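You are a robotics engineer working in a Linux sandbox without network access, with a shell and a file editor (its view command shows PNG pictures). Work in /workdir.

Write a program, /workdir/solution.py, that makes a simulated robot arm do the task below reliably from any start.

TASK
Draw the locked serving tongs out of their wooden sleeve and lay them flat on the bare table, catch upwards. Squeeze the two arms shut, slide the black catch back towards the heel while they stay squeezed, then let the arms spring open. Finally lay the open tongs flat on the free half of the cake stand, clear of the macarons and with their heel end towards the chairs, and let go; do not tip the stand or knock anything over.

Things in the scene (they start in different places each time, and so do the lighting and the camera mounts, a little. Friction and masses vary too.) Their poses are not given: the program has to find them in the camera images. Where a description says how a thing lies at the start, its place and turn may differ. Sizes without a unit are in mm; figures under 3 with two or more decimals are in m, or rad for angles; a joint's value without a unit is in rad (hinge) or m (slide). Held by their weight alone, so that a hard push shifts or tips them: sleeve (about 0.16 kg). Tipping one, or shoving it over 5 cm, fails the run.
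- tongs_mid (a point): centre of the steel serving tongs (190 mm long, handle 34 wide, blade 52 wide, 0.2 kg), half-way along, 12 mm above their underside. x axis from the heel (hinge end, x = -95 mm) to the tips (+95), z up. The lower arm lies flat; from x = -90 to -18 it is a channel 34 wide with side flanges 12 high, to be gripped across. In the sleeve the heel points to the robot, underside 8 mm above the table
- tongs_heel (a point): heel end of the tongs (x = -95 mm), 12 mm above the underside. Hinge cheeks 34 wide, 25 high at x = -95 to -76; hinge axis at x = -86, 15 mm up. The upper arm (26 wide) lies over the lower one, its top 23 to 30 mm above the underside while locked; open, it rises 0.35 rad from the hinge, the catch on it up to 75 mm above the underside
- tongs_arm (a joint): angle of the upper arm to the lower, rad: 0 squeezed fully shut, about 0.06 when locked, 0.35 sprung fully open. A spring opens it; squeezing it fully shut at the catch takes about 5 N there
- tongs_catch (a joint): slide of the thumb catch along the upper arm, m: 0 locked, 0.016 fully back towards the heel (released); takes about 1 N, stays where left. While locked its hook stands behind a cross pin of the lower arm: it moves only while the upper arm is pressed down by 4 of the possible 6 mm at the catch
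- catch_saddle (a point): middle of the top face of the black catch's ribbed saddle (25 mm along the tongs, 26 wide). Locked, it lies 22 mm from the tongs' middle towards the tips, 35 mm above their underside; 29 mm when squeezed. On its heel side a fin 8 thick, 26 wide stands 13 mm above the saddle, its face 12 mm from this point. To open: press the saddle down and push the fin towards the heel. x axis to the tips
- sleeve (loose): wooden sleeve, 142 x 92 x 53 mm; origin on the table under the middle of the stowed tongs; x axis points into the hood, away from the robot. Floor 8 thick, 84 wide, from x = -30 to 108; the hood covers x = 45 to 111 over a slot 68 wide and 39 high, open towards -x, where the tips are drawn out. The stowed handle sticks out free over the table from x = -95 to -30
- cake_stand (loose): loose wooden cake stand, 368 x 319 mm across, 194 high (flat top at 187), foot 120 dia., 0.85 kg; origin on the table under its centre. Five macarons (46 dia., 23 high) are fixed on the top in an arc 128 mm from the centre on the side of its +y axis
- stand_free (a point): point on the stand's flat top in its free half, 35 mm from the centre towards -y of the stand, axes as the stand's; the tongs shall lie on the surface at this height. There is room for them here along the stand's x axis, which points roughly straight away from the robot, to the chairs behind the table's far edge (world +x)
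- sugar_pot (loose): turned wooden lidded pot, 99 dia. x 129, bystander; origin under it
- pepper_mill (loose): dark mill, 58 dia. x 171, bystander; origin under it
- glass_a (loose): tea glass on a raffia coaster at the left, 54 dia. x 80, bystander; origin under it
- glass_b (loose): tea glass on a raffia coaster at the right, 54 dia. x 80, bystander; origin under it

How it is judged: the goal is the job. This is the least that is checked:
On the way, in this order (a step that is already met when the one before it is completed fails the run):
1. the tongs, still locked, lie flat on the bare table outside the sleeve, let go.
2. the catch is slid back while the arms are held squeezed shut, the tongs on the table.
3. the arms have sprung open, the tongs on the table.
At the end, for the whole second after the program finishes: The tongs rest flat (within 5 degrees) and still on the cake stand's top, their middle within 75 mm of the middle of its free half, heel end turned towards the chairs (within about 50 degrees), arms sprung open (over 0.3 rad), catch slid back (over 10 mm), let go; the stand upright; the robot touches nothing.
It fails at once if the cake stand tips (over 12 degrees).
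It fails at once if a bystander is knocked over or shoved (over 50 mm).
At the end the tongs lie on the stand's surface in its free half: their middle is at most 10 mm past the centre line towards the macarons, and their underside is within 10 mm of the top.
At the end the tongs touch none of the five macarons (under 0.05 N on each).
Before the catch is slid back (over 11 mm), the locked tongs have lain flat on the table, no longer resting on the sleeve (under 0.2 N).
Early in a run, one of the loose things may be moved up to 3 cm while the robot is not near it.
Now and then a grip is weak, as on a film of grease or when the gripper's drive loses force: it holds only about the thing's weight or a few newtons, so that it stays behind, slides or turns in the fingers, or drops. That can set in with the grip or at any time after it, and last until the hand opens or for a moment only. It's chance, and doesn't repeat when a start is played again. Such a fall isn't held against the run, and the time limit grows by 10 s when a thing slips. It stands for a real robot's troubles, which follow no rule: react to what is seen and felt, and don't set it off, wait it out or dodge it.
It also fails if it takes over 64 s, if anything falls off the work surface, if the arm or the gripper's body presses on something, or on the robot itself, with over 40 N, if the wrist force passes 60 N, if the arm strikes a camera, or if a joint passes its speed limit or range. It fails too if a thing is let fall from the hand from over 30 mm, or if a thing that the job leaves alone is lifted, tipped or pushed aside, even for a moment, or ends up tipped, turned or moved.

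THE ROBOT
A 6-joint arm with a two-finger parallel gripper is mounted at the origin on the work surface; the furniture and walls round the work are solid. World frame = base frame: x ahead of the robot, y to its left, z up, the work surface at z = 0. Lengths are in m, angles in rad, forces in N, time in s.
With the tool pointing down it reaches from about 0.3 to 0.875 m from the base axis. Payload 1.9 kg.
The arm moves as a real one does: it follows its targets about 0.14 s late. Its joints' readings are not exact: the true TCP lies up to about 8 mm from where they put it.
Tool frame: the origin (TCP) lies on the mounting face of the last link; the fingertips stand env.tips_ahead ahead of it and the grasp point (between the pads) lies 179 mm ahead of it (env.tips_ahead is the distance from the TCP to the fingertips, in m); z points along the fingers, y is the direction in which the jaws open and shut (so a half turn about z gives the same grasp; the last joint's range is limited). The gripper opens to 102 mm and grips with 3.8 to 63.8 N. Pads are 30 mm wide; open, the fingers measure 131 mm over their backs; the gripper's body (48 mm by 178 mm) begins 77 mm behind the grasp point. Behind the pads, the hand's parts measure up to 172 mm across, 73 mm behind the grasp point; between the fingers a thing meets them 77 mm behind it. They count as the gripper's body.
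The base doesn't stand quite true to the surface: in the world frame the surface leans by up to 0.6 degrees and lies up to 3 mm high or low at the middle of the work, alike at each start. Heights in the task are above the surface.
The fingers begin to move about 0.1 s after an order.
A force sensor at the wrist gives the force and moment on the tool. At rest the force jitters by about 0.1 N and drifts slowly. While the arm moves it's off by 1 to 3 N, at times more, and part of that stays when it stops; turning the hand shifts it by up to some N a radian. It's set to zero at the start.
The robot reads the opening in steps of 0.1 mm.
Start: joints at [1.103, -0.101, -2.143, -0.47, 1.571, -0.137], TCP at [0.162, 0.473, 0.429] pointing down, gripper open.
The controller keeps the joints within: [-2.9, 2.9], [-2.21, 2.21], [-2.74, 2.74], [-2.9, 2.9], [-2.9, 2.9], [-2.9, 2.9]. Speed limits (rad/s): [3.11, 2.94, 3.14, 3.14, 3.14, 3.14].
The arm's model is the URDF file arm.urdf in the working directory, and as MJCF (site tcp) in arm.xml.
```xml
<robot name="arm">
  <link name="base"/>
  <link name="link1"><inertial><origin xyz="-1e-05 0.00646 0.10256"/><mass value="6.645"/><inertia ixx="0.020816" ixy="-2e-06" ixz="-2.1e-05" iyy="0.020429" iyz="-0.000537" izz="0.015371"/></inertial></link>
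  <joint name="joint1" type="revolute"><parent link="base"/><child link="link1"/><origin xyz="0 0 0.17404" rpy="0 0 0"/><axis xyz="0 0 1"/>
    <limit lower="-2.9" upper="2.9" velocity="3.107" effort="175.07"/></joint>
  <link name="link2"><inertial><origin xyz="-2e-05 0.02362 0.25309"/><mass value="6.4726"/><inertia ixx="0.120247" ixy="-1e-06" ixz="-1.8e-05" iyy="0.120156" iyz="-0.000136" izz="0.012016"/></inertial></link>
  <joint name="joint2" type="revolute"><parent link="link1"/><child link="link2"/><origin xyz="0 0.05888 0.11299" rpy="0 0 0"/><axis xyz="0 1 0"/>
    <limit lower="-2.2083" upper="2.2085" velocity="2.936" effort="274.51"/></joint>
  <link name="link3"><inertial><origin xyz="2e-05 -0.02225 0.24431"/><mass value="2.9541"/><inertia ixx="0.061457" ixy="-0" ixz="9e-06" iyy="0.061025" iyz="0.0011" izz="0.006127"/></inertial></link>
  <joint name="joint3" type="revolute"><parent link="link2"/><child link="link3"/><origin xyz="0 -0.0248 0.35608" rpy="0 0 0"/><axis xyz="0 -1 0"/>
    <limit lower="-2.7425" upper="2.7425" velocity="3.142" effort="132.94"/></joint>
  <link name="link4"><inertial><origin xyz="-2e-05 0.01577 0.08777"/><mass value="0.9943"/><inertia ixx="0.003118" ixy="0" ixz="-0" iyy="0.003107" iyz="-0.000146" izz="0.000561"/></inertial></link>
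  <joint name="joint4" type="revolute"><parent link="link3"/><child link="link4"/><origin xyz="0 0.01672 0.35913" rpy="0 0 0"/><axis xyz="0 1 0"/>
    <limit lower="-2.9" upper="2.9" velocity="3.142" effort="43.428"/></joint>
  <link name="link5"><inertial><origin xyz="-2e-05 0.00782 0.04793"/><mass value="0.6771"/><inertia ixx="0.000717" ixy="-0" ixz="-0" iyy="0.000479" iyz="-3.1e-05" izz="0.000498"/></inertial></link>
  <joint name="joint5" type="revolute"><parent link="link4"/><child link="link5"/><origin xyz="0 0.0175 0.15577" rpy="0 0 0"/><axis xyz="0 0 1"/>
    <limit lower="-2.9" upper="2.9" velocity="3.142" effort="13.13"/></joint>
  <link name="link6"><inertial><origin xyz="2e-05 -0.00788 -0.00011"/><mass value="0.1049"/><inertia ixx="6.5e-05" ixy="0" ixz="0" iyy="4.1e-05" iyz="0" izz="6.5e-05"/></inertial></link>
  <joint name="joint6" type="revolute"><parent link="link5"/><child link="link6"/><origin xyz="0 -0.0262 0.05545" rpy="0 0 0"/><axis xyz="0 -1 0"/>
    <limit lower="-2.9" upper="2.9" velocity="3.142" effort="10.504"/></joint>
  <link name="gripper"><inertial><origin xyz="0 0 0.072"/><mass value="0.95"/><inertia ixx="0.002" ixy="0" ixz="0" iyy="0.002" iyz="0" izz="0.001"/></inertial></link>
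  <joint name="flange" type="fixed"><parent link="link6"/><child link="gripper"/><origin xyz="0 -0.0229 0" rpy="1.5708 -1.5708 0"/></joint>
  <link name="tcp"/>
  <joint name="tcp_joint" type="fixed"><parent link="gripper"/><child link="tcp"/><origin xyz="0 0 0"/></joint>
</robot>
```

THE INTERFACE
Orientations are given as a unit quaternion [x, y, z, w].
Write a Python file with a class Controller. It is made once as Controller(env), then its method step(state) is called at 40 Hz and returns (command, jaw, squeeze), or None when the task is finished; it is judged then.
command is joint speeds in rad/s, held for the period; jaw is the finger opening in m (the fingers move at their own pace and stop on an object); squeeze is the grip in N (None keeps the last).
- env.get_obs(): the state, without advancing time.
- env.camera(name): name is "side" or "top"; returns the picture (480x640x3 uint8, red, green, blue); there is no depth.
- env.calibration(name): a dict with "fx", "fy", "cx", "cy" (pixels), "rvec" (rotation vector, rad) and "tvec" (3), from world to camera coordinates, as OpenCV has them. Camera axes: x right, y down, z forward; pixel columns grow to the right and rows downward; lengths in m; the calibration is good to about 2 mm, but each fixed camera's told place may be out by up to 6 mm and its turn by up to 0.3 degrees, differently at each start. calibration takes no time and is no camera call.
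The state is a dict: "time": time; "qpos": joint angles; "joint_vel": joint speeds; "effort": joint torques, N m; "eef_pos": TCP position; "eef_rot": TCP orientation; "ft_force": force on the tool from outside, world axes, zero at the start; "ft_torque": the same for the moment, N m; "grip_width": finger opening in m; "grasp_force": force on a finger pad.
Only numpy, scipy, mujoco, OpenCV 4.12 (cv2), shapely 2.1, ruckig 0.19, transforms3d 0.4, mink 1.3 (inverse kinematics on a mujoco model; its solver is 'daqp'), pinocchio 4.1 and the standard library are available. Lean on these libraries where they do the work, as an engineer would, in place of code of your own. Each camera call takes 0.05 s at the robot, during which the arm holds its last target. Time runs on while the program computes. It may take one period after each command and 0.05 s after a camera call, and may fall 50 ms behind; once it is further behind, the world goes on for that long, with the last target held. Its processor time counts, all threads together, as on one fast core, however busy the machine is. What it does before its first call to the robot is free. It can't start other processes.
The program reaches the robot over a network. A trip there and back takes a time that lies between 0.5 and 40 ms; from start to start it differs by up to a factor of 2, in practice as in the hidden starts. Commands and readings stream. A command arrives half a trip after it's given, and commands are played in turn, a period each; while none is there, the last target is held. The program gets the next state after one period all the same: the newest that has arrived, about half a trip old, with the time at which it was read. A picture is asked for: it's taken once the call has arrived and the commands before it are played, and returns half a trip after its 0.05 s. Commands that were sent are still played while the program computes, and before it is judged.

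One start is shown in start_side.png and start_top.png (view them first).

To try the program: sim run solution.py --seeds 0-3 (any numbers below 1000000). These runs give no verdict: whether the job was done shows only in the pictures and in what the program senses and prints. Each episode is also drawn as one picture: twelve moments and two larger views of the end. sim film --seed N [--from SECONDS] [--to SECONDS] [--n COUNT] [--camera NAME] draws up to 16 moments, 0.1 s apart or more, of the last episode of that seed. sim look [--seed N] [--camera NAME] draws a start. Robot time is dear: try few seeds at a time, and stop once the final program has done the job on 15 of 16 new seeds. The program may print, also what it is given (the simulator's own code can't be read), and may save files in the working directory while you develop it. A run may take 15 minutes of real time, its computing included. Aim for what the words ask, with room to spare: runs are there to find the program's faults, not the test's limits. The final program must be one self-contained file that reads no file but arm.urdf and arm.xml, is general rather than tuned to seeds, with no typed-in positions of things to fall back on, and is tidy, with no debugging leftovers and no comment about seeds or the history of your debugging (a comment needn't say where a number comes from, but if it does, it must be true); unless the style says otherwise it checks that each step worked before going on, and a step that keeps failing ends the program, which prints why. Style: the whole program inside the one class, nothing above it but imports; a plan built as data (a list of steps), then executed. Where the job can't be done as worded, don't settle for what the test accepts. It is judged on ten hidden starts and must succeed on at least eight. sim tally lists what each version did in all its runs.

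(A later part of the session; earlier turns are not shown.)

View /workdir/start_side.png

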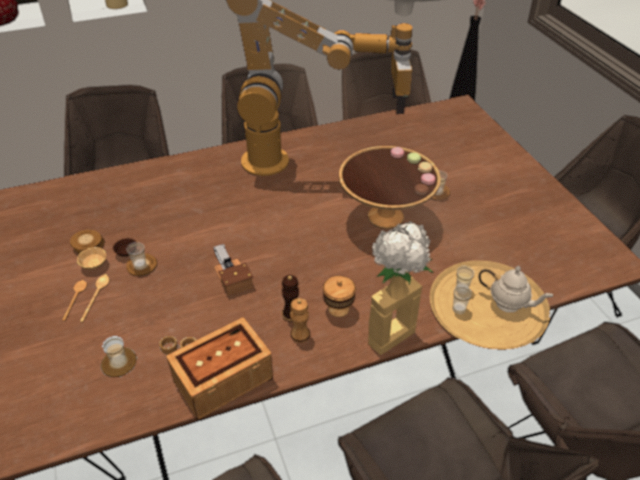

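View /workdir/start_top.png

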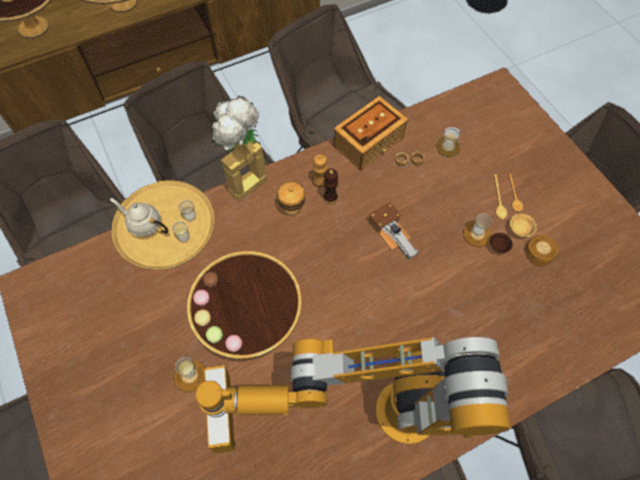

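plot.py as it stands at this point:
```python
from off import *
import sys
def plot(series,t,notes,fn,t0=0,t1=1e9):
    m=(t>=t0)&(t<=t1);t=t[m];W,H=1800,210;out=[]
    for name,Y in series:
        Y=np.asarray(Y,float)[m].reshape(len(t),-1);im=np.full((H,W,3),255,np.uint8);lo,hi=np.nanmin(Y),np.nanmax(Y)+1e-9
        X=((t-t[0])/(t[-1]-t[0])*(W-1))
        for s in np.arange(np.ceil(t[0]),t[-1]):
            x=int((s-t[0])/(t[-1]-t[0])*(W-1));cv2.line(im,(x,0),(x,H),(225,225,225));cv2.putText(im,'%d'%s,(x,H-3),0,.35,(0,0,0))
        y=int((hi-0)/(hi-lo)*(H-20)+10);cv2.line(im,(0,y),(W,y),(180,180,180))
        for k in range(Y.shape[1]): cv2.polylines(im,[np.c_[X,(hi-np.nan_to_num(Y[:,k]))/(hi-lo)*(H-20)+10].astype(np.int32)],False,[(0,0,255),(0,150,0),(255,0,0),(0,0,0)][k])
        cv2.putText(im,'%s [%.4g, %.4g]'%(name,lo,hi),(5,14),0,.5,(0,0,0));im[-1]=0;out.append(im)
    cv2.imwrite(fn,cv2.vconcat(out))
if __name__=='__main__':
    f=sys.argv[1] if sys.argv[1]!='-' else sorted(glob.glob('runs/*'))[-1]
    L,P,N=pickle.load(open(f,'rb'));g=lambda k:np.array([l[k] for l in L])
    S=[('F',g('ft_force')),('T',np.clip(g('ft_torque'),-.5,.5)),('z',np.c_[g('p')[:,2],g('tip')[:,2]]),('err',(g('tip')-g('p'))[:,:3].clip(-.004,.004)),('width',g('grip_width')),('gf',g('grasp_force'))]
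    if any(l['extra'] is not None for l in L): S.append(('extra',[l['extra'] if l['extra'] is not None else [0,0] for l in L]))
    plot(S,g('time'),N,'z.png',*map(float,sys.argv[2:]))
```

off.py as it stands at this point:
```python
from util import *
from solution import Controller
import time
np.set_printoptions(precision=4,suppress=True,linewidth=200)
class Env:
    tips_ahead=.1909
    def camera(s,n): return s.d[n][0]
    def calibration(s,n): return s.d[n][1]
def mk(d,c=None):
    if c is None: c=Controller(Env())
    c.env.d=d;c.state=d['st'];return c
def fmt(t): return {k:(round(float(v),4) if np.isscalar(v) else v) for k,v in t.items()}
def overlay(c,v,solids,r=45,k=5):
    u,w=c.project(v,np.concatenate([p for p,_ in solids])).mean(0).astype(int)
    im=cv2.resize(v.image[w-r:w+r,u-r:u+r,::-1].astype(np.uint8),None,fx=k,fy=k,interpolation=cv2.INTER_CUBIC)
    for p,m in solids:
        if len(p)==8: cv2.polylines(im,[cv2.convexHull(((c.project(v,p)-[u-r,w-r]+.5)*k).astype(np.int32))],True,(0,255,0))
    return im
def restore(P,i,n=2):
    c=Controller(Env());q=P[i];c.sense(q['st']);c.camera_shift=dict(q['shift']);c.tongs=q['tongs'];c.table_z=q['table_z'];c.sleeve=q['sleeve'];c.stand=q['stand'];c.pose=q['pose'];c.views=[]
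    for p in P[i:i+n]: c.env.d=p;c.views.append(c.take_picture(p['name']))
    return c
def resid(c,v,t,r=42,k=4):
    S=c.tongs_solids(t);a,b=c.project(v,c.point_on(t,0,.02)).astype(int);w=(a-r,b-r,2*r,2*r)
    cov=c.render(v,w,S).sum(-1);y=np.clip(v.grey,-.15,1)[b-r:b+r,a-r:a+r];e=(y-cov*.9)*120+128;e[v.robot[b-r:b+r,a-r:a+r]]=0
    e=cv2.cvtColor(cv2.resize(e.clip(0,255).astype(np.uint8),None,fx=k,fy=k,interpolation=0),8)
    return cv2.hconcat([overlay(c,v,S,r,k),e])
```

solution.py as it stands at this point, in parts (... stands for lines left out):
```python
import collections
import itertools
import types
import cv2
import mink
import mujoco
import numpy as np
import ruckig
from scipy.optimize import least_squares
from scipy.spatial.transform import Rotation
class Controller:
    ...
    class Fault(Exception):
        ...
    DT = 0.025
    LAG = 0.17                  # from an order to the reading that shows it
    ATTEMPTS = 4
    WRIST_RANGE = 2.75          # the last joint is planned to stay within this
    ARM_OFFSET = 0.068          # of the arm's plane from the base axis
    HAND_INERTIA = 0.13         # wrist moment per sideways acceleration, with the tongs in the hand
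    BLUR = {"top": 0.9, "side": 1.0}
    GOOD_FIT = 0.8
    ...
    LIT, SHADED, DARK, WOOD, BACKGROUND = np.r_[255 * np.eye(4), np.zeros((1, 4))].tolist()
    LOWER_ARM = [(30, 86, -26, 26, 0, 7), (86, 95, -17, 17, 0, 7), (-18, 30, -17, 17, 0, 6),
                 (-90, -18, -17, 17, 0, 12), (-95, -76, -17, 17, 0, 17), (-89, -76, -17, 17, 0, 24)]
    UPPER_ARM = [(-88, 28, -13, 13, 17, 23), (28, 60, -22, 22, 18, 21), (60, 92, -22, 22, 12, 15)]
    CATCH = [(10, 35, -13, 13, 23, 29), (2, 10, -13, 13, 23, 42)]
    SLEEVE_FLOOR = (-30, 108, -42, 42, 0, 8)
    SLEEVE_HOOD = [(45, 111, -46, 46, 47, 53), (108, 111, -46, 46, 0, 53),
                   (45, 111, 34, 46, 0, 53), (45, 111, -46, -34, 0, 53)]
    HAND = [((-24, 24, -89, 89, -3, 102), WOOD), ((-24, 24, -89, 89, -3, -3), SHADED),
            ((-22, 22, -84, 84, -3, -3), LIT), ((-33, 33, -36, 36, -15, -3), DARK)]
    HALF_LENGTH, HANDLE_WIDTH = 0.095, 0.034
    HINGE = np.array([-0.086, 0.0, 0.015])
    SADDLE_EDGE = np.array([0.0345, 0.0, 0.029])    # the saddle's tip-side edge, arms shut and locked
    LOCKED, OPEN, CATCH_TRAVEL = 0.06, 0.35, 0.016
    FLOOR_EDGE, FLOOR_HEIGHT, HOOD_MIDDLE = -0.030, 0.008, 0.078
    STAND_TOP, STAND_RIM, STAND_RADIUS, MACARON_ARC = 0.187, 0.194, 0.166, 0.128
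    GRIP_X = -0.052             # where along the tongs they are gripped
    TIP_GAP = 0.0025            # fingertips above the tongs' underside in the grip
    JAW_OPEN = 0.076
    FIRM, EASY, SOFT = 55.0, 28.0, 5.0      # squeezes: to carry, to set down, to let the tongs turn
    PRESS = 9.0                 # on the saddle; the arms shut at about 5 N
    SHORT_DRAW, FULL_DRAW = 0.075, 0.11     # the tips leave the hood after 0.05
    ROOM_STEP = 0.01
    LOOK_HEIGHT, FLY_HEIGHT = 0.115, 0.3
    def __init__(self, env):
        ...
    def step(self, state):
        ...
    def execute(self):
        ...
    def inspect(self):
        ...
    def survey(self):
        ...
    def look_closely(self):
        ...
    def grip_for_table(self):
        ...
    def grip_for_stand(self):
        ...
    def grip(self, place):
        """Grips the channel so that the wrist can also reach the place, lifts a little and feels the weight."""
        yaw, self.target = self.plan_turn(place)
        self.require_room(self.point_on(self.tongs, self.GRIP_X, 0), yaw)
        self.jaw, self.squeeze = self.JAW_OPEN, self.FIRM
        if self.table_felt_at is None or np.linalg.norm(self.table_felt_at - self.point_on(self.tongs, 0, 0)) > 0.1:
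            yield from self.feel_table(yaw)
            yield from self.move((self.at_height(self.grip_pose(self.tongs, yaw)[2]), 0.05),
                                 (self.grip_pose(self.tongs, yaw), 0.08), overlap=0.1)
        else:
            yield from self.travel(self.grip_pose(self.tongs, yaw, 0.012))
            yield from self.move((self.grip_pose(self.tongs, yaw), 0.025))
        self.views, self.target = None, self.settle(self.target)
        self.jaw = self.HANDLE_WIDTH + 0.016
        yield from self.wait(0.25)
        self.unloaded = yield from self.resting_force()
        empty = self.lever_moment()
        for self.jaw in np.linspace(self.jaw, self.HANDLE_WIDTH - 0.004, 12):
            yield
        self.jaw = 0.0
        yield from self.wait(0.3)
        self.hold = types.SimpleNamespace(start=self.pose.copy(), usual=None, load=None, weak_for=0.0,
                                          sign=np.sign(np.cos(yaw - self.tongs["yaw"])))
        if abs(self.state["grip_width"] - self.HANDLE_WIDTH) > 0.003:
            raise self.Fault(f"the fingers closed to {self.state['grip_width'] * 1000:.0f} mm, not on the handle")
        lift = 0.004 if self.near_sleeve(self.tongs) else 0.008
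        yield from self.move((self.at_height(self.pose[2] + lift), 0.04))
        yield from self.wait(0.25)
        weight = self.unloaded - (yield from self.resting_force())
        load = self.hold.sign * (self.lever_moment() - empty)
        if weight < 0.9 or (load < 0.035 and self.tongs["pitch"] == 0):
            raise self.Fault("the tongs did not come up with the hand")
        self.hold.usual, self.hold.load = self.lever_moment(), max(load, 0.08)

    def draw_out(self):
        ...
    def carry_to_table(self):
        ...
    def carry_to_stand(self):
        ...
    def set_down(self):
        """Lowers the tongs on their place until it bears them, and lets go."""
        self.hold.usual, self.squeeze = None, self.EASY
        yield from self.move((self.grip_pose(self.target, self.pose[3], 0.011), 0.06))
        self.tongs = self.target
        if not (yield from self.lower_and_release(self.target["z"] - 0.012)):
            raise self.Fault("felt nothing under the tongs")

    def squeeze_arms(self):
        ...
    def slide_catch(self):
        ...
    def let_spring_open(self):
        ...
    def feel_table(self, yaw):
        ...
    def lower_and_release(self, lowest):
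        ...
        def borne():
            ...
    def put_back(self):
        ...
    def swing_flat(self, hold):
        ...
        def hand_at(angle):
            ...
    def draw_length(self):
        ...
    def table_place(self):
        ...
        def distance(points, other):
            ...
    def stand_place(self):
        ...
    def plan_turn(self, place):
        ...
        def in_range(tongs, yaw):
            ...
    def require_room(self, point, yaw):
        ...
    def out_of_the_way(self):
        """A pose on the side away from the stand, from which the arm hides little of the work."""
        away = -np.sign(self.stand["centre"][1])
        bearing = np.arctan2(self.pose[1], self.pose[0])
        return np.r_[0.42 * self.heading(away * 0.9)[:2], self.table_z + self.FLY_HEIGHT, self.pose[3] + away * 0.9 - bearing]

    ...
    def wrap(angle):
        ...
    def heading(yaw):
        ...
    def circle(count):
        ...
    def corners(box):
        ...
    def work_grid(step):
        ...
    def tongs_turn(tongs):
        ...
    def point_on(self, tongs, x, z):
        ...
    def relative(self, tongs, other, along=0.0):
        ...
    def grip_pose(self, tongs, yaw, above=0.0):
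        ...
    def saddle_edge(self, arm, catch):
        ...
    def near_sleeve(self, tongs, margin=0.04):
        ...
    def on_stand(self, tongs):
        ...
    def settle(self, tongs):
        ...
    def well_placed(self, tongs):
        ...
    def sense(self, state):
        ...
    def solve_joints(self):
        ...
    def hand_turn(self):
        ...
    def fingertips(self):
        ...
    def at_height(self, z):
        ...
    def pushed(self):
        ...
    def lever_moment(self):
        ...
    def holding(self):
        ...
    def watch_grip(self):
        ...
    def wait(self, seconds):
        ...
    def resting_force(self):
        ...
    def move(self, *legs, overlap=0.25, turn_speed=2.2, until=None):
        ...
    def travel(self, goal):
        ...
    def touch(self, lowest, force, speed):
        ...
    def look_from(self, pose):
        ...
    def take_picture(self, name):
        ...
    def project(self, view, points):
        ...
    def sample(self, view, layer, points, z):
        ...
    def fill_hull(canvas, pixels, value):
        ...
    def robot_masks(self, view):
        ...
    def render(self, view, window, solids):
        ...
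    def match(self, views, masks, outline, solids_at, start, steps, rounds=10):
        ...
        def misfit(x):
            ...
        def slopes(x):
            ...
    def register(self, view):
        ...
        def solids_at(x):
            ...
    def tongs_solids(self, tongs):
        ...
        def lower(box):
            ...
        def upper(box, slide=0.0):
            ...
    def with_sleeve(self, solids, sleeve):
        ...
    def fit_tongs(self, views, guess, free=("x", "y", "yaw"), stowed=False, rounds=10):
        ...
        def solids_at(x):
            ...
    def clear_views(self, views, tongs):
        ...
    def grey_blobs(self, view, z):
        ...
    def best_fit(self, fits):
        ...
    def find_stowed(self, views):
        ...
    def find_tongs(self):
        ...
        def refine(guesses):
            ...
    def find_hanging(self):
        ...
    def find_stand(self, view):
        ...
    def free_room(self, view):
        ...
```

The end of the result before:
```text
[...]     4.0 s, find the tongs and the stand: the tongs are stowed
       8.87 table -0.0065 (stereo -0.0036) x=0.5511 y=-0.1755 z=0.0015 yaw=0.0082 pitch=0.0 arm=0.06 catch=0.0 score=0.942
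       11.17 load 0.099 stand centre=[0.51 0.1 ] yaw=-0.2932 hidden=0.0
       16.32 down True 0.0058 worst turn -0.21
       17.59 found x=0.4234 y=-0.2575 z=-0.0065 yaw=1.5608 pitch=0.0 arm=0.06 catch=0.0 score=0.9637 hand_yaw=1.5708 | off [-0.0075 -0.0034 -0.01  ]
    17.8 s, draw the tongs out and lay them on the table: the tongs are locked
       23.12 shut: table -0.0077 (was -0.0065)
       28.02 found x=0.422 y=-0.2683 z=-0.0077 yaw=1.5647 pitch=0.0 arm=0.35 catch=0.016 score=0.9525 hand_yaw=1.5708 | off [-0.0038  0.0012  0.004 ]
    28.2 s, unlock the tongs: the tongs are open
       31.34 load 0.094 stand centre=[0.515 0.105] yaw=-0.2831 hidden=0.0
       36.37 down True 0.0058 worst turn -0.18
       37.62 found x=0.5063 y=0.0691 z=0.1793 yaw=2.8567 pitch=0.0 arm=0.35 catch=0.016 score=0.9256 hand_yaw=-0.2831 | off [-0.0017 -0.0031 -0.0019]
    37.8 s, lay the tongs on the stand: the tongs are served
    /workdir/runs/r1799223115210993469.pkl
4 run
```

```bash
cd /workdir; python plot.py runs/r1799223115176615733.pkl 30 37.7; cp z.png z3.png; python plot.py runs/r1799223115406598747.pkl 12.5 20; python -c "
import cv2
a=cv2.imread('z3.png');b=cv2.imread('z.png');cv2.imwrite('z.png',cv2.vconcat([a[:630],a[1050:1260],b[:630],b[1050:1260]]))"; ls -t pics | head -4
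```

View /workdir/z.png

```text
film_79_115.png
film_79_114.png
film_79_113.png
film_79_25.png
```

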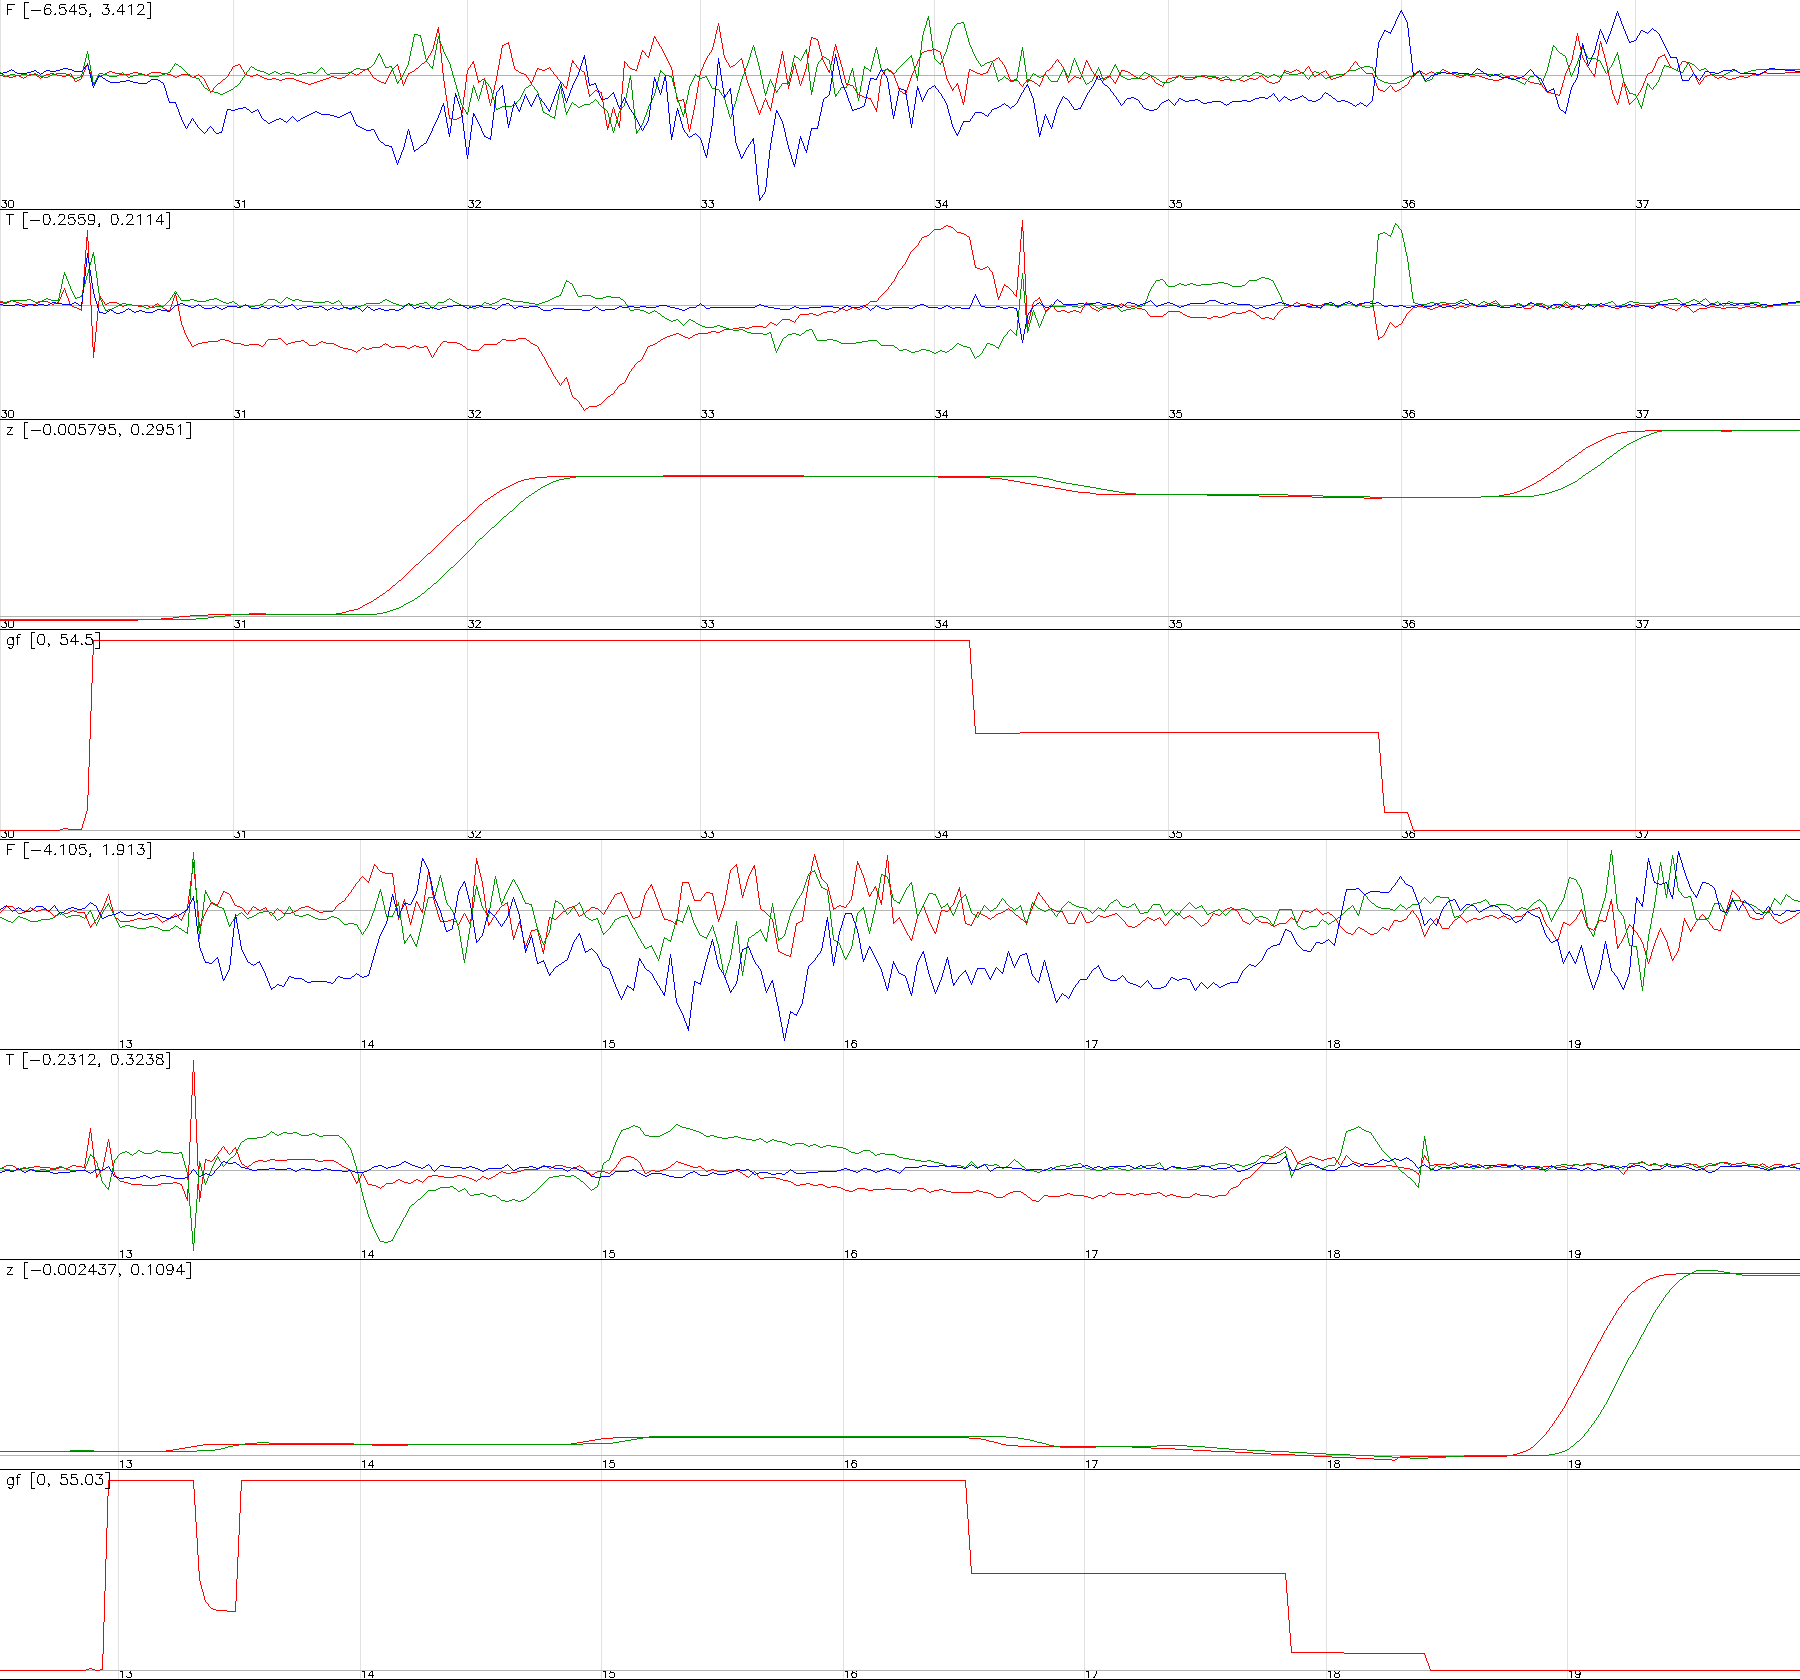

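```bash
cd /workdir; python - <<'E'
s=open('solution.py').read()
def rep(a,b):
    global s
    assert s.count(a)==1,a
    s=s.replace(a,b)
rep('''        self.hold.usual, self.squeeze = None, self.EASY
        yield from self.move((self.grip_pose(self.target, self.pose[3], 0.011), 0.06))
''','''        near = self.grip_pose(self.target, self.pose[3], 0.011)
        self.hold.usual = None
        for _ in self.move((near, 0.06)):
            if self.pose[2] < near[2] + 0.006:
                self.squeeze = self.EASY
            yield
''')
rep("lift = 0.004 if","lift = 0.005 if")
open('solution.py','w').write(s)
E
source mk.sh; O="s.tongs['arm']>.1"
mk H weak 99 "$O and s.pose[2]>.2 and s.pose[1]>s.target['y']-.04"
mk I drop 0.25 "$O and s.pose[2]>.2 and s.pose[1]>s.target['y']-.13"
sim run inj_H.py --seeds 28 | grep -v "reg " | tail -n +12;  sim run inj_I.py --seeds 29 | grep -v "reg " | tail -n +12
```

```text
    28.2 s, unlock the tongs: the tongs are open
       31.38 load 0.081 stand centre=[0.54  0.255] yaw=0.0704 hidden=0.0
       33.70 INJECT [ 0.588   0.1785  0.221  -0.0474]
    33.9 s, lay the tongs on the stand: the tongs turned in the fingers
       37.17 down True 0.0062 worst turn -0.94
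       38.73 found x=0.5431 y=0.2254 z=0.1785 yaw=3.2428 pitch=0.0 arm=0.35 catch=0.016 score=0.9243 hand_yaw=1.5708 | off [ 0.0007 -0.0039  0.0084]
    38.9 s, lay the tongs on the stand: the tongs are served
    /workdir/runs/r1799223216598361013.pkl
seed 28 drawn, picture: /workdir/pics/film_80_28.png
1 run
    28.1 s, unlock the tongs: the tongs are open
       31.26 load 0.080 stand centre=[0.605 0.24 ] yaw=0.0428 hidden=0.0
       33.43 INJECT [ 0.6141  0.0749  0.2208 -0.3012]
    33.5 s, lay the tongs on the stand: the grip has gone weak
       35.63 down True 0.0227 worst turn -0.18
       37.18 found x=0.5876 y=0.1506 z=0.1783 yaw=3.503 pitch=0.0 arm=0.35 catch=0.016 score=0.9248 hand_yaw=1.5708 | off [-0.0036 -0.0134  0.514 ]
    37.4 s, lay the tongs on the stand: the tongs are open
       41.31 table -0.0069 (stereo -0.0087) x=0.5867 y=0.1507 z=0.1801 yaw=3.5031 pitch=0.0 arm=0.35 catch=0.016 score=0.9233 hand_yaw=1.5708
       43.53 load 0.080 stand centre=[0.605 0.24 ] yaw=0.0428 hidden=0.0
       47.68 down True 0.0029 worst turn -0.10
       48.96 found x=0.6034 y=0.2019 z=0.1801 yaw=3.2122 pitch=0.0 arm=0.35 catch=0.016 score=0.9329 hand_yaw=0.0428 | off [ 0.0032 -0.002   0.0278]
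    49.1 s, lay the tongs on the stand: the tongs are served
    /workdir/runs/r1799223276992018325.pkl
seed 29 drawn, picture: /workdir/pics/film_81_29.png
1 run
```

```bash
cd /workdir; sed -n 1,345p solution.py; awk 'length>125' solution.py; python -m pyflakes solution.py 2>&1 | head -3; for k in $(grep -oP '^\s{4}\K[A-Z_, ]+(?= =)' solution.py | tr -d ','); do [ $(grep -c "\b$k\b" solution.py) -lt 2 ] && echo unused $k; done
```

```text
import collections
import itertools
import types

import cv2
import mink
import mujoco
import numpy as np
import ruckig
from scipy.optimize import least_squares
from scipy.spatial.transform import Rotation


class Controller:
    """Draws the tongs from their sleeve, unlocks them on the table and lays them on the cake stand.

    The hand always points down; its pose is (x, y, z of the fingertips, yaw). Places are kept in the
    frame of the arm's own readings: the cameras are registered on the hand and the table's height is
    felt. The tongs' pose is that of the middle of their underside. Actions are generators that yield
    once per control period.
    """

    class Fault(Exception):
        """An action did not work; the message says why."""

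    Step = collections.namedtuple("Step", "name before actions after")

    DT = 0.025
    LAG = 0.17                  # from an order to the reading that shows it
    ATTEMPTS = 4
    WRIST_RANGE = 2.75          # the last joint is planned to stay within this
    ARM_OFFSET = 0.068          # of the arm's plane from the base axis
    HAND_INERTIA = 0.13         # wrist moment per sideways acceleration, with the tongs in the hand
    BLUR = {"top": 0.9, "side": 1.0}
    GOOD_FIT = 0.8

    # Shapes are boxes (x0, x1, y0, y1, z0, z1) in mm. A material is a channel of the rendered picture.
    LIT, SHADED, DARK, WOOD, BACKGROUND = np.r_[255 * np.eye(4), np.zeros((1, 4))].tolist()
    LOWER_ARM = [(30, 86, -26, 26, 0, 7), (86, 95, -17, 17, 0, 7), (-18, 30, -17, 17, 0, 6),
                 (-90, -18, -17, 17, 0, 12), (-95, -76, -17, 17, 0, 17), (-89, -76, -17, 17, 0, 24)]
    UPPER_ARM = [(-88, 28, -13, 13, 17, 23), (28, 60, -22, 22, 18, 21), (60, 92, -22, 22, 12, 15)]
    CATCH = [(10, 35, -13, 13, 23, 29), (2, 10, -13, 13, 23, 42)]
    SLEEVE_FLOOR = (-30, 108, -42, 42, 0, 8)
    SLEEVE_HOOD = [(45, 111, -46, 46, 47, 53), (108, 111, -46, 46, 0, 53),
                   (45, 111, 34, 46, 0, 53), (45, 111, -46, -34, 0, 53)]
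    HAND = [((-24, 24, -89, 89, -3, 102), WOOD), ((-24, 24, -89, 89, -3, -3), SHADED),
            ((-22, 22, -84, 84, -3, -3), LIT), ((-33, 33, -36, 36, -15, -3), DARK)]

    HALF_LENGTH, HANDLE_WIDTH = 0.095, 0.034
    HINGE = np.array([-0.086, 0.0, 0.015])
    SADDLE_EDGE = np.array([0.0345, 0.0, 0.029])    # the saddle's tip-side edge, arms shut and locked
    LOCKED, OPEN, CATCH_TRAVEL = 0.06, 0.35, 0.016
    FLOOR_EDGE, FLOOR_HEIGHT, HOOD_MIDDLE = -0.030, 0.008, 0.078
    STAND_TOP, STAND_RIM, STAND_RADIUS, MACARON_ARC = 0.187, 0.194, 0.166, 0.128

    GRIP_X = -0.052             # where along the tongs they are gripped
    TIP_GAP = 0.0025            # fingertips above the tongs' underside in the grip
    JAW_OPEN = 0.076
    FIRM, EASY, SOFT = 55.0, 28.0, 5.0      # squeezes: to carry, to set down, to let the tongs turn
    PRESS = 9.0                 # on the saddle; the arms shut at about 5 N
    SHORT_DRAW, FULL_DRAW = 0.075, 0.11     # the tips leave the hood after 0.05
    ROOM_STEP = 0.01
    LOOK_HEIGHT, FLY_HEIGHT = 0.115, 0.3

    def __init__(self, env):
        cv2.setNumThreads(1)
        self.env = env
        model = mujoco.MjModel.from_xml_path("arm.xml")
        self.solver, self.measured = mink.Configuration(model), mink.Configuration(model)
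        self.tcp_task = mink.FrameTask("tcp", "site", 1.0, 1.0)
        self.camera_shift = {name: np.zeros(3) for name in self.BLUR}
        self.state = self.joints = self.pose = None
        self.rate = np.zeros(4)
        self.tcp_speed, self.moments = np.zeros(3), collections.deque(maxlen=4)
        self.jaw, self.squeeze = self.JAW_OPEN, self.FIRM
        self.views = self.tongs = self.sleeve = self.stand = self.room = self.target = self.hold = None
        self.table_z, self.table_doubt, self.table_felt_at = 0.0, 0.012, None
        self.unloaded = 0.0
        self.plan = [
            self.Step("find the tongs and the stand", "unseen", [self.survey, self.look_closely], "stowed"),
            self.Step("draw the tongs out and lay them on the table", "stowed",
                      [self.grip_for_table, self.draw_out, self.carry_to_table, self.set_down], "locked"),
            self.Step("unlock the tongs", "locked",
                      [self.squeeze_arms, self.slide_catch, self.let_spring_open], "open"),
            self.Step("lay the tongs on the stand", "open",
                      [self.grip_for_stand, self.carry_to_stand, self.set_down], "served"),
        ]
        self.program = self.execute()

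    # ------------------------------------------------------------------ running the plan

    def step(self, state):
        self.sense(state)
        if self.joints is None:
            self.joints, self.pose = state["qpos"].copy(), self.fingertips()
        before = self.pose.copy()
        if next(self.program, "finished") == "finished":
            return None
        self.rate = (self.pose - before) / self.DT
        speeds = (self.solve_joints() - self.joints) / self.DT
        speeds /= max(1.0, np.abs(speeds).max() / 2.6)
        self.joints = self.joints + speeds * self.DT
        return speeds, self.jaw, self.squeeze

    def execute(self):
        """Runs the step that fits what is seen, until the tongs are served or a step keeps failing."""
        situation, failures = self.plan[0].before, collections.Counter()
        while situation != self.plan[-1].after:
            step = next(step for step in self.plan if step.before == situation)
            trouble = None
            try:
                for action in step.actions:
                    yield from action()
            except self.Fault as fault:
                trouble = str(fault)
                print(f"{self.state['time']:.1f} s, {step.name}: {trouble}")
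            try:
                if trouble:
                    yield from self.put_back()
                situation = yield from self.inspect()
            except self.Fault as fault:
                print(f"Giving up, could not {step.name}: {fault}")
                return
            print(f"{self.state['time']:.1f} s, {step.name}: the tongs are {situation}")
            if situation != step.after:
                failures[step.name] += 1
                if failures[step.name] == self.ATTEMPTS:
                    print(f"Giving up, could not {step.name}: {trouble or 'the tongs are ' + situation}")
                    return

    def inspect(self):
        """Lifts the hand clear, finds the tongs and names their situation."""
        if self.sleeve is None:
            return "unseen"
        if self.views is None:
            yield from self.look_from(self.at_height(max(self.pose[2], self.tongs["z"] + self.LOOK_HEIGHT)))
            seen = self.find_tongs()
            if seen is None:
                yield from self.look_from(self.out_of_the_way())
                seen = self.find_tongs()
            if seen is None:
                raise self.Fault("the tongs are not to be seen lying flat, catch upwards")
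            self.tongs = seen
            yield
        if self.tongs["arm"] == self.LOCKED:
            return "stowed" if self.near_sleeve(self.tongs) else "locked"
        if self.on_stand(self.tongs):
            return "served" if self.well_placed(self.tongs) else "open"
        return "open"

    # ------------------------------------------------------------------ actions

    def survey(self):
        """Takes a first look from the start pose."""
        views = [self.take_picture("top")]
        self.tongs, self.stand = self.find_stowed(views), self.find_stand(views[0])
        if self.room is None:
            self.room = self.free_room(views[0])
        yield
        if self.tongs is None or self.stand is None:
            raise self.Fault("the tongs or the stand are not to be seen")

    def look_closely(self):
        """Hovers beside the tongs, where both cameras see them and the hand, and measures one by the other."""
        beside = self.point_on(self.tongs, -0.02, self.LOOK_HEIGHT) + [0, -0.11, 0]
        yield from self.look_from(np.r_[beside, 0.0])
        if not any([self.register(view) for view in self.views]):
            raise self.Fault("neither camera shows the hand")
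        tongs = self.find_stowed(self.views)
        if tongs is None:
            raise self.Fault("the tongs are not to be seen from close by")
        stereo = len(next(self.clear_views(self.views, tongs))) > 1
        self.tongs = self.sleeve = self.fit_tongs(self.views, tongs, ("x", "y", "yaw") + ("z",) * stereo, stowed=True)
        if stereo:
            self.table_z, self.table_doubt = self.tongs["z"] - self.FLOOR_HEIGHT, 0.006
        yield

    def grip_for_table(self):
        yield from self.grip(self.table_place())

    def grip_for_stand(self):
        yield from self.grip(self.stand_place())

    def grip(self, place):
        """Grips the channel so that the wrist can also reach the place, lifts a little and feels the weight."""
        yaw, self.target = self.plan_turn(place)
        self.require_room(self.point_on(self.tongs, self.GRIP_X, 0), yaw)
        self.jaw, self.squeeze = self.JAW_OPEN, self.FIRM
        if self.table_felt_at is None or np.linalg.norm(self.table_felt_at - self.point_on(self.tongs, 0, 0)) > 0.1:
            yield from self.feel_table(yaw)
            yield from self.move((self.at_height(self.grip_pose(self.tongs, yaw)[2]), 0.05),
                                 (self.grip_pose(self.tongs, yaw), 0.08), overlap=0.1)
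        else:
            yield from self.travel(self.grip_pose(self.tongs, yaw, 0.012))
            yield from self.move((self.grip_pose(self.tongs, yaw), 0.025))
        self.views, self.target = None, self.settle(self.target)
        self.jaw = self.HANDLE_WIDTH + 0.016
        yield from self.wait(0.25)
        self.unloaded = yield from self.resting_force()
        empty = self.lever_moment()
        for self.jaw in np.linspace(self.jaw, self.HANDLE_WIDTH - 0.004, 12):
            yield
        self.jaw = 0.0
        yield from self.wait(0.3)
        self.hold = types.SimpleNamespace(start=self.pose.copy(), usual=None, load=None, weak_for=0.0,
                                          sign=np.sign(np.cos(yaw - self.tongs["yaw"])))
        if abs(self.state["grip_width"] - self.HANDLE_WIDTH) > 0.003:
            raise self.Fault(f"the fingers closed to {self.state['grip_width'] * 1000:.0f} mm, not on the handle")
        lift = 0.005 if self.near_sleeve(self.tongs) else 0.008
        yield from self.move((self.at_height(self.pose[2] + lift), 0.04))
        yield from self.wait(0.25)
        weight = self.unloaded - (yield from self.resting_force())
        load = self.hold.sign * (self.lever_moment() - empty)
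        if weight < 0.9 or (load < 0.035 and self.tongs["pitch"] == 0):
            raise self.Fault("the tongs did not come up with the hand")
        self.hold.usual, self.hold.load = self.lever_moment(), max(load, 0.08)

    def draw_out(self):
        """Pulls the tongs back along their own axis until the tips are clear of the hood."""
        remaining = self.draw_length() + self.relative(self.tongs, self.sleeve)[0]
        if remaining > 0:
            yield from self.move((self.pose - np.r_[remaining * self.heading(self.tongs["yaw"]), 0], 0.15))

    def carry_to_table(self):
        over = self.grip_pose(self.target, self.target["hand_yaw"], 0.016)
        yield from self.move((self.at_height(over[2]), 0.1), (over, 0.25), overlap=0.2, turn_speed=1.5)

    def carry_to_stand(self):
        over = self.grip_pose(self.target, self.target["hand_yaw"], 0.04)
        yield from self.move((self.at_height(over[2]), 0.35), (over, 0.4), overlap=0.3, turn_speed=1.5)

    def set_down(self):
        """Lowers the tongs on their place until it bears them, and lets go."""
        near = self.grip_pose(self.target, self.pose[3], 0.011)
        self.hold.usual = None
        for _ in self.move((near, 0.06)):
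            if self.pose[2] < near[2] + 0.006:
                self.squeeze = self.EASY
            yield
        self.tongs = self.target
        if not (yield from self.lower_and_release(self.target["z"] - 0.012)):
            raise self.Fault("felt nothing under the tongs")

    def squeeze_arms(self):
        """Presses the saddle down with the shut fingertips until the arms meet."""
        yaw, _ = self.plan_turn(self.stand_place())
        tongs, self.views = self.tongs, None
        saddle = self.point_on(tongs, *self.saddle_edge(tongs["arm"], tongs["catch"]) - [0.003, 0])
        self.require_room(saddle, yaw)
        self.jaw, self.squeeze = 0.0, self.FIRM
        yield from self.travel(np.r_[saddle + [0, 0, 0.016], yaw])
        yield from self.wait(0.2)
        self.unloaded = yield from self.resting_force()
        if not (yield from self.move((self.at_height(saddle[2] - 0.008), 0.018), until=lambda: self.pushed() > 2.2)):
            raise self.Fault("missed the saddle")
        met = self.fingertips()[2]
        if met > saddle[2] + 0.007:
            raise self.Fault("landed on the fin")
        yield from self.move((self.at_height(met - 0.005), 0.015))
        if not (yield from self.touch(met - 0.012, self.PRESS - 1.5, 0.003)):
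            raise self.Fault("the arms did not shut")
        self.table_z = self.fingertips()[2] - self.SADDLE_EDGE[2]
        self.table_felt_at = self.point_on(tongs, 0, 0)
        self.tongs = self.settle(tongs)

    def slide_catch(self):
        """Takes the catch to its stop with the pressure kept on; the stroke also covers the gap to the fin."""
        stroke = (self.CATCH_TRAVEL + 0.008) * self.heading(self.tongs["yaw"])
        ramp = np.sin(np.linspace(0, np.pi, 64)) ** 0.5
        for share in np.r_[np.zeros(6), ramp / ramp.sum(), np.zeros(8)]:
            give = np.clip(2.5e-4 * (self.pushed() - self.PRESS), -0.0015, 0.003)
            self.pose = self.pose + np.r_[-share * stroke[:2], give * self.DT, 0]
            yield
        if self.pushed() < 3:
            raise self.Fault("slid off the saddle")

    def let_spring_open(self):
        """Rises along the saddle's own arc, so that the fingertips do not rub the catch forwards again."""
        start, shut = self.pose, self.saddle_edge(0.0, self.CATCH_TRAVEL)
        for angle in (self.OPEN + 0.1) * (1 - np.cos(np.linspace(0, np.pi, 64))) / 2:
            back, up = self.saddle_edge(angle, self.CATCH_TRAVEL) - shut
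            self.pose = start + np.r_[1.1 * back * self.heading(self.tongs["yaw"])[:2], up, 0]
            yield
        x, y, _ = self.point_on(self.tongs, -0.007, 0)
        self.tongs = dict(self.tongs, x=x, y=y)
        yield from self.move((self.at_height(self.tongs["z"] + self.LOOK_HEIGHT), 0.3),
                             (self.grip_pose(self.tongs, self.pose[3], self.LOOK_HEIGHT), 0.3), overlap=0.3)

    def feel_table(self, yaw):
        """Touches the surface beside the heel with the open fingers, and refits the tongs at the felt height."""
        level = self.STAND_TOP * self.on_stand(self.tongs)
        beside = self.point_on(self.tongs, -0.065, 0)
        yield from self.travel(np.r_[beside[:2], self.table_z + level + 0.018, yaw])
        yield from self.move((self.at_height(self.table_z + level + self.table_doubt), 0.025))
        yield from self.wait(0.15)
        self.unloaded = yield from self.resting_force()
        if not (yield from self.touch(self.table_z + level - 0.016, 1.8, 0.004)):
            raise self.Fault("felt no surface beside the tongs")
        self.table_z, self.table_felt_at = self.fingertips()[2] - level, self.point_on(self.tongs, 0, 0)
        self.table_doubt = 0.007
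        self.pose = self.at_height(self.pose[2] + 0.001)
        yield from self.wait(0.1)
        stowed = self.tongs is self.sleeve
        self.tongs = self.fit_tongs(self.views, self.settle(self.tongs), stowed=stowed)
        if stowed:
            self.sleeve = self.tongs
        yield

    def lower_and_release(self, lowest):
        """Goes down, easing the grip at the first touch so that the tongs turn flat; True if they were borne."""
        yield from self.wait(0.2)
        self.unloaded = yield from self.resting_force()

        def borne():
            if self.pushed() > 1.0:
                self.squeeze = self.SOFT
            return self.pushed() > 3.0

        touched = yield from self.move((self.at_height(lowest), 0.007), until=borne)
        self.pose = self.at_height(self.pose[2] + 0.007 * self.LAG + 0.0007)
        self.hold, self.jaw = None, self.JAW_OPEN
        yield from self.wait(0.4)
        return touched

    def put_back(self):
        """After a fault: stops, and lays down whatever is still in the fingers."""
        hold, self.views = self.hold, None
        if hold is not None:
            hold.usual = None
        for rate in np.outer(np.linspace(0.9, 0, 10), self.rate):
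            self.pose = self.pose + rate * self.DT
            yield
        if hold is None:
            return
        ends = self.pose[:2] + hold.sign * np.outer([-0.05, 0.145], self.heading(self.pose[3])[:2])
        over_stand = (np.linalg.norm(ends - self.stand["centre"], axis=1).max() < self.STAND_RADIUS - 0.02
                      and self.pose[2] > self.table_z + self.STAND_TOP - 0.01)
        surface = self.table_z + self.STAND_TOP * over_stand
        if self.holding() and not over_stand and self.pose[2] > surface + 0.035:
            yield from self.swing_flat(hold)
        x, y, _ = self.pose[:3] - hold.sign * self.GRIP_X * self.heading(self.pose[3])
        self.tongs = self.settle(dict(self.tongs, x=x, y=y, z=surface, yaw=self.pose[3] + np.pi * (hold.sign < 0)))
        if self.holding():
            lowest = self.grip_pose(self.tongs, self.pose[3])[2] - 0.006 * over_stand
            self.squeeze = self.SOFT
            lacks.append(0.12 - distance(places + along * self.heading(yaw)[:2], self.point_on(self.sleeve, sleeve_x, 0)[:2]))
            blade = drawn + share * (places - drawn) + 0.08 * self.heading((1 - share) * self.sleeve["yaw"] + share * yaw)[:2]
        return np.r_[0.42 * self.heading(away * 0.9)[:2], self.table_z + self.FLY_HEIGHT, self.pose[3] + away * 0.9 - bearing]
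            self.pose = start + sum(np.array(path.at_time(np.clip(now - begin, 0, path.duration))[0]) for begin, path in timed)
        count, labels, stats, _ = cv2.connectedComponentsWithStats((cv2.GaussianBlur(grey, (0, 0), 1) > 0.4).astype(np.uint8))
```

```bash
cd /workdir; python - <<'E'
s=open('solution.py').read()
def rep(a,b):
    global s
    assert s.count(a)==1,a
    s=s.replace(a,b)
rep('''        hold, self.views = self.hold, None
        if hold is not None:
            hold.usual = None
''','''        hold, hand, self.views = self.hold, self.fingertips(), None
''')
a=s.index("        ends = self.pose[:2] + hold.sign");b=s.index("        x, y, _ = self.pose[:3] - hold.sign")
s=s[:a]+'''        hold.usual = None
        tips = hand[:2] + hold.sign * (self.HALF_LENGTH - self.GRIP_X) * self.heading(hand[3])[:2]
        over_stand = (np.linalg.norm(tips - self.stand["centre"]) < self.STAND_RADIUS - 0.025
                      and hand[2] > self.table_z + self.STAND_TOP - 0.01)
        surface = self.table_z + self.STAND_TOP * over_stand
        if self.holding() and self.pose[2] > surface + 0.03:
            if over_stand:
                x, y, _, yaw = self.grip_pose(self.target, self.target["hand_yaw"])
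                yield from self.move((np.r_[x, y, self.pose[2], yaw], 0.2), turn_speed=1.0)
            else:
                yield from self.swing_flat(hold)
'''+s[b:]
rep('''"""After a fault: stops, and lays down whatever is still in the fingers."""''','''"""After a fault: stops, and lays down what is still in the fingers, on the stand if the tips are over it."""''')
rep('''            lacks.append(0.12 - distance(places + along * self.heading(yaw)[:2], self.point_on(self.sleeve, sleeve_x, 0)[:2]))
''','''            on_sleeve = self.point_on(self.sleeve, sleeve_x, 0)[:2]
            lacks.append(0.12 - distance(places + along * self.heading(yaw)[:2], on_sleeve))
''')
rep('''            blade = drawn + share * (places - drawn) + 0.08 * self.heading((1 - share) * self.sleeve["yaw"] + share * yaw)[:2]
            lacks.append(0.1 - distance(blade, hood))
''','''            ahead = self.heading((1 - share) * self.sleeve["yaw"] + share * yaw)[:2]
            lacks.append(0.1 - distance(drawn + share * (places - drawn) + 0.08 * ahead, hood))
''')
rep('''        away = -np.sign(self.stand["centre"][1])
        bearing = np.arctan2(self.pose[1], self.pose[0])
        return np.r_[0.42 * self.heading(away * 0.9)[:2], self.table_z + self.FLY_HEIGHT, self.pose[3] + away * 0.9 - bearing]
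''','''        bearing = -0.9 * np.sign(self.stand["centre"][1])
        yaw = self.pose[3] + bearing - np.arctan2(self.pose[1], self.pose[0])
        return np.r_[0.42 * self.heading(bearing)[:2], self.table_z + self.FLY_HEIGHT, yaw]
''')
rep('''            self.pose = start + sum(np.array(path.at_time(np.clip(now - begin, 0, path.duration))[0]) for begin, path in timed)
''','''            covered = [path.at_time(np.clip(now - begin, 0, path.duration))[0] for begin, path in timed]
            self.pose = start + np.sum(covered, axis=0)
''')
rep('''        count, labels, stats, _ = cv2.connectedComponentsWithStats((cv2.GaussianBlur(grey, (0, 0), 1) > 0.4).astype(np.uint8))
''','''        patches = np.uint8(cv2.GaussianBlur(grey, (0, 0), 1) > 0.4)
        count, labels, stats, _ = cv2.connectedComponentsWithStats(patches)
''')
open('solution.py','w').write(s)
E
python - <<'E'
from off import *
from scipy.spatial.transform import Rotation as Rot
o=[]
for f in sorted(glob.glob('runs/*'))[2:]:
    L,P,N=pickle.load(open(f,'rb'));g=lambda k:np.array([l[k] for l in L]);w=g('grip_width');j=g('jaw')
    if len(L)<200: continue
    M=np.einsum('ni,nij->nj',g('ft_torque'),Rot.from_quat(g('eef_rot')).as_matrix())[:,1];F=g('ft_force')[:,2]
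    for i in np.flatnonzero((j[1:]==0)&(np.abs(j[:-1]-.03)<1e-6))+1:
        a=slice(i-17,i-12);b=slice(i+37,i+42);o.append((F[a].mean()-F[b].mean(),abs(M[a].mean()-M[b].mean()),g('grasp_force')[i+8:i+42].min(),f[-12:-4],L[i]['time']))
print(len(o));[print('%.2f %.3f %.0f %s %.1f'%x) for x in sorted(o,key=lambda x:x[1])[:9]];print(np.sort([x[0] for x in o])[:8])
E
source mk.sh; mk J weak 0.2 "s.tongs['arm']>.1 and s.pose[2]>.2 and s.pose[1]>s.target['y']-.10";  sim run inj_J.py --seeds 30 | grep -v "reg " | tail -n +11
```

```text
59
1.06 0.006 42 40865314 33.0
1.96 0.014 53 03074446 12.6
1.42 0.055 37 78400584 13.0
2.17 0.059 55 08409308 29.8
1.97 0.064 55 40865314 40.0
2.18 0.065 6 90514374 31.8
2.08 0.065 55 92018325 30.2
2.01 0.065 41 64507561 27.6
2.05 0.071 54 95419824 29.2
[1.0595 1.419  1.8058 1.8173 1.8727 1.9326 1.9538 1.9585]
       28.48 found x=0.3604 y=-0.2339 z=-0.0069 yaw=1.5716 pitch=0.0 arm=0.35 catch=0.016 score=0.9328 hand_yaw=1.5708 | off [-0.0029  0.0014  0.0061]
    28.7 s, unlock the tongs: the tongs are open
       31.78 load 0.082 stand centre=[0.51 0.39] yaw=-0.1396 hidden=0.0
       34.16 INJECT [0.5293 0.2576 0.2226 2.8075]
    34.3 s, lay the tongs on the stand: the tongs turned in the fingers
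       37.46 hanging x=0.3604 y=-0.2392 z=0.1537 yaw=1.5716 pitch=0.2848 arm=0.35 catch=0.016 score=0.9234 hand_yaw=1.5708
       42.48 down True 0.0052 worst turn -0.69
       44.05 found x=0.3618 y=-0.231 z=-0.0069 yaw=1.5532 pitch=0.0 arm=0.35 catch=0.016 score=0.9504 hand_yaw=1.5708 | off [-0.0011 -0.0015 -0.0183]
    44.2 s, lay the tongs on the stand: the tongs are open
       47.30 load 0.081 stand centre=[0.51 0.39] yaw=-0.1406 hidden=0.0
       53.25 down True 0.0038 worst turn -0.17
       54.52 found x=0.5029 y=0.3532 z=0.1801 yaw=3.0155 pitch=0.0 arm=0.35 catch=0.016 score=0.9158 hand_yaw=3.001 | off [ 0.0019 -0.0025  0.0144]
    54.6 s, lay the tongs on the stand: the tongs are served
    /workdir/runs/r1799223384001043228.pkl
seed 30 drawn, picture: /workdir/pics/film_82_30.png
1 run
```

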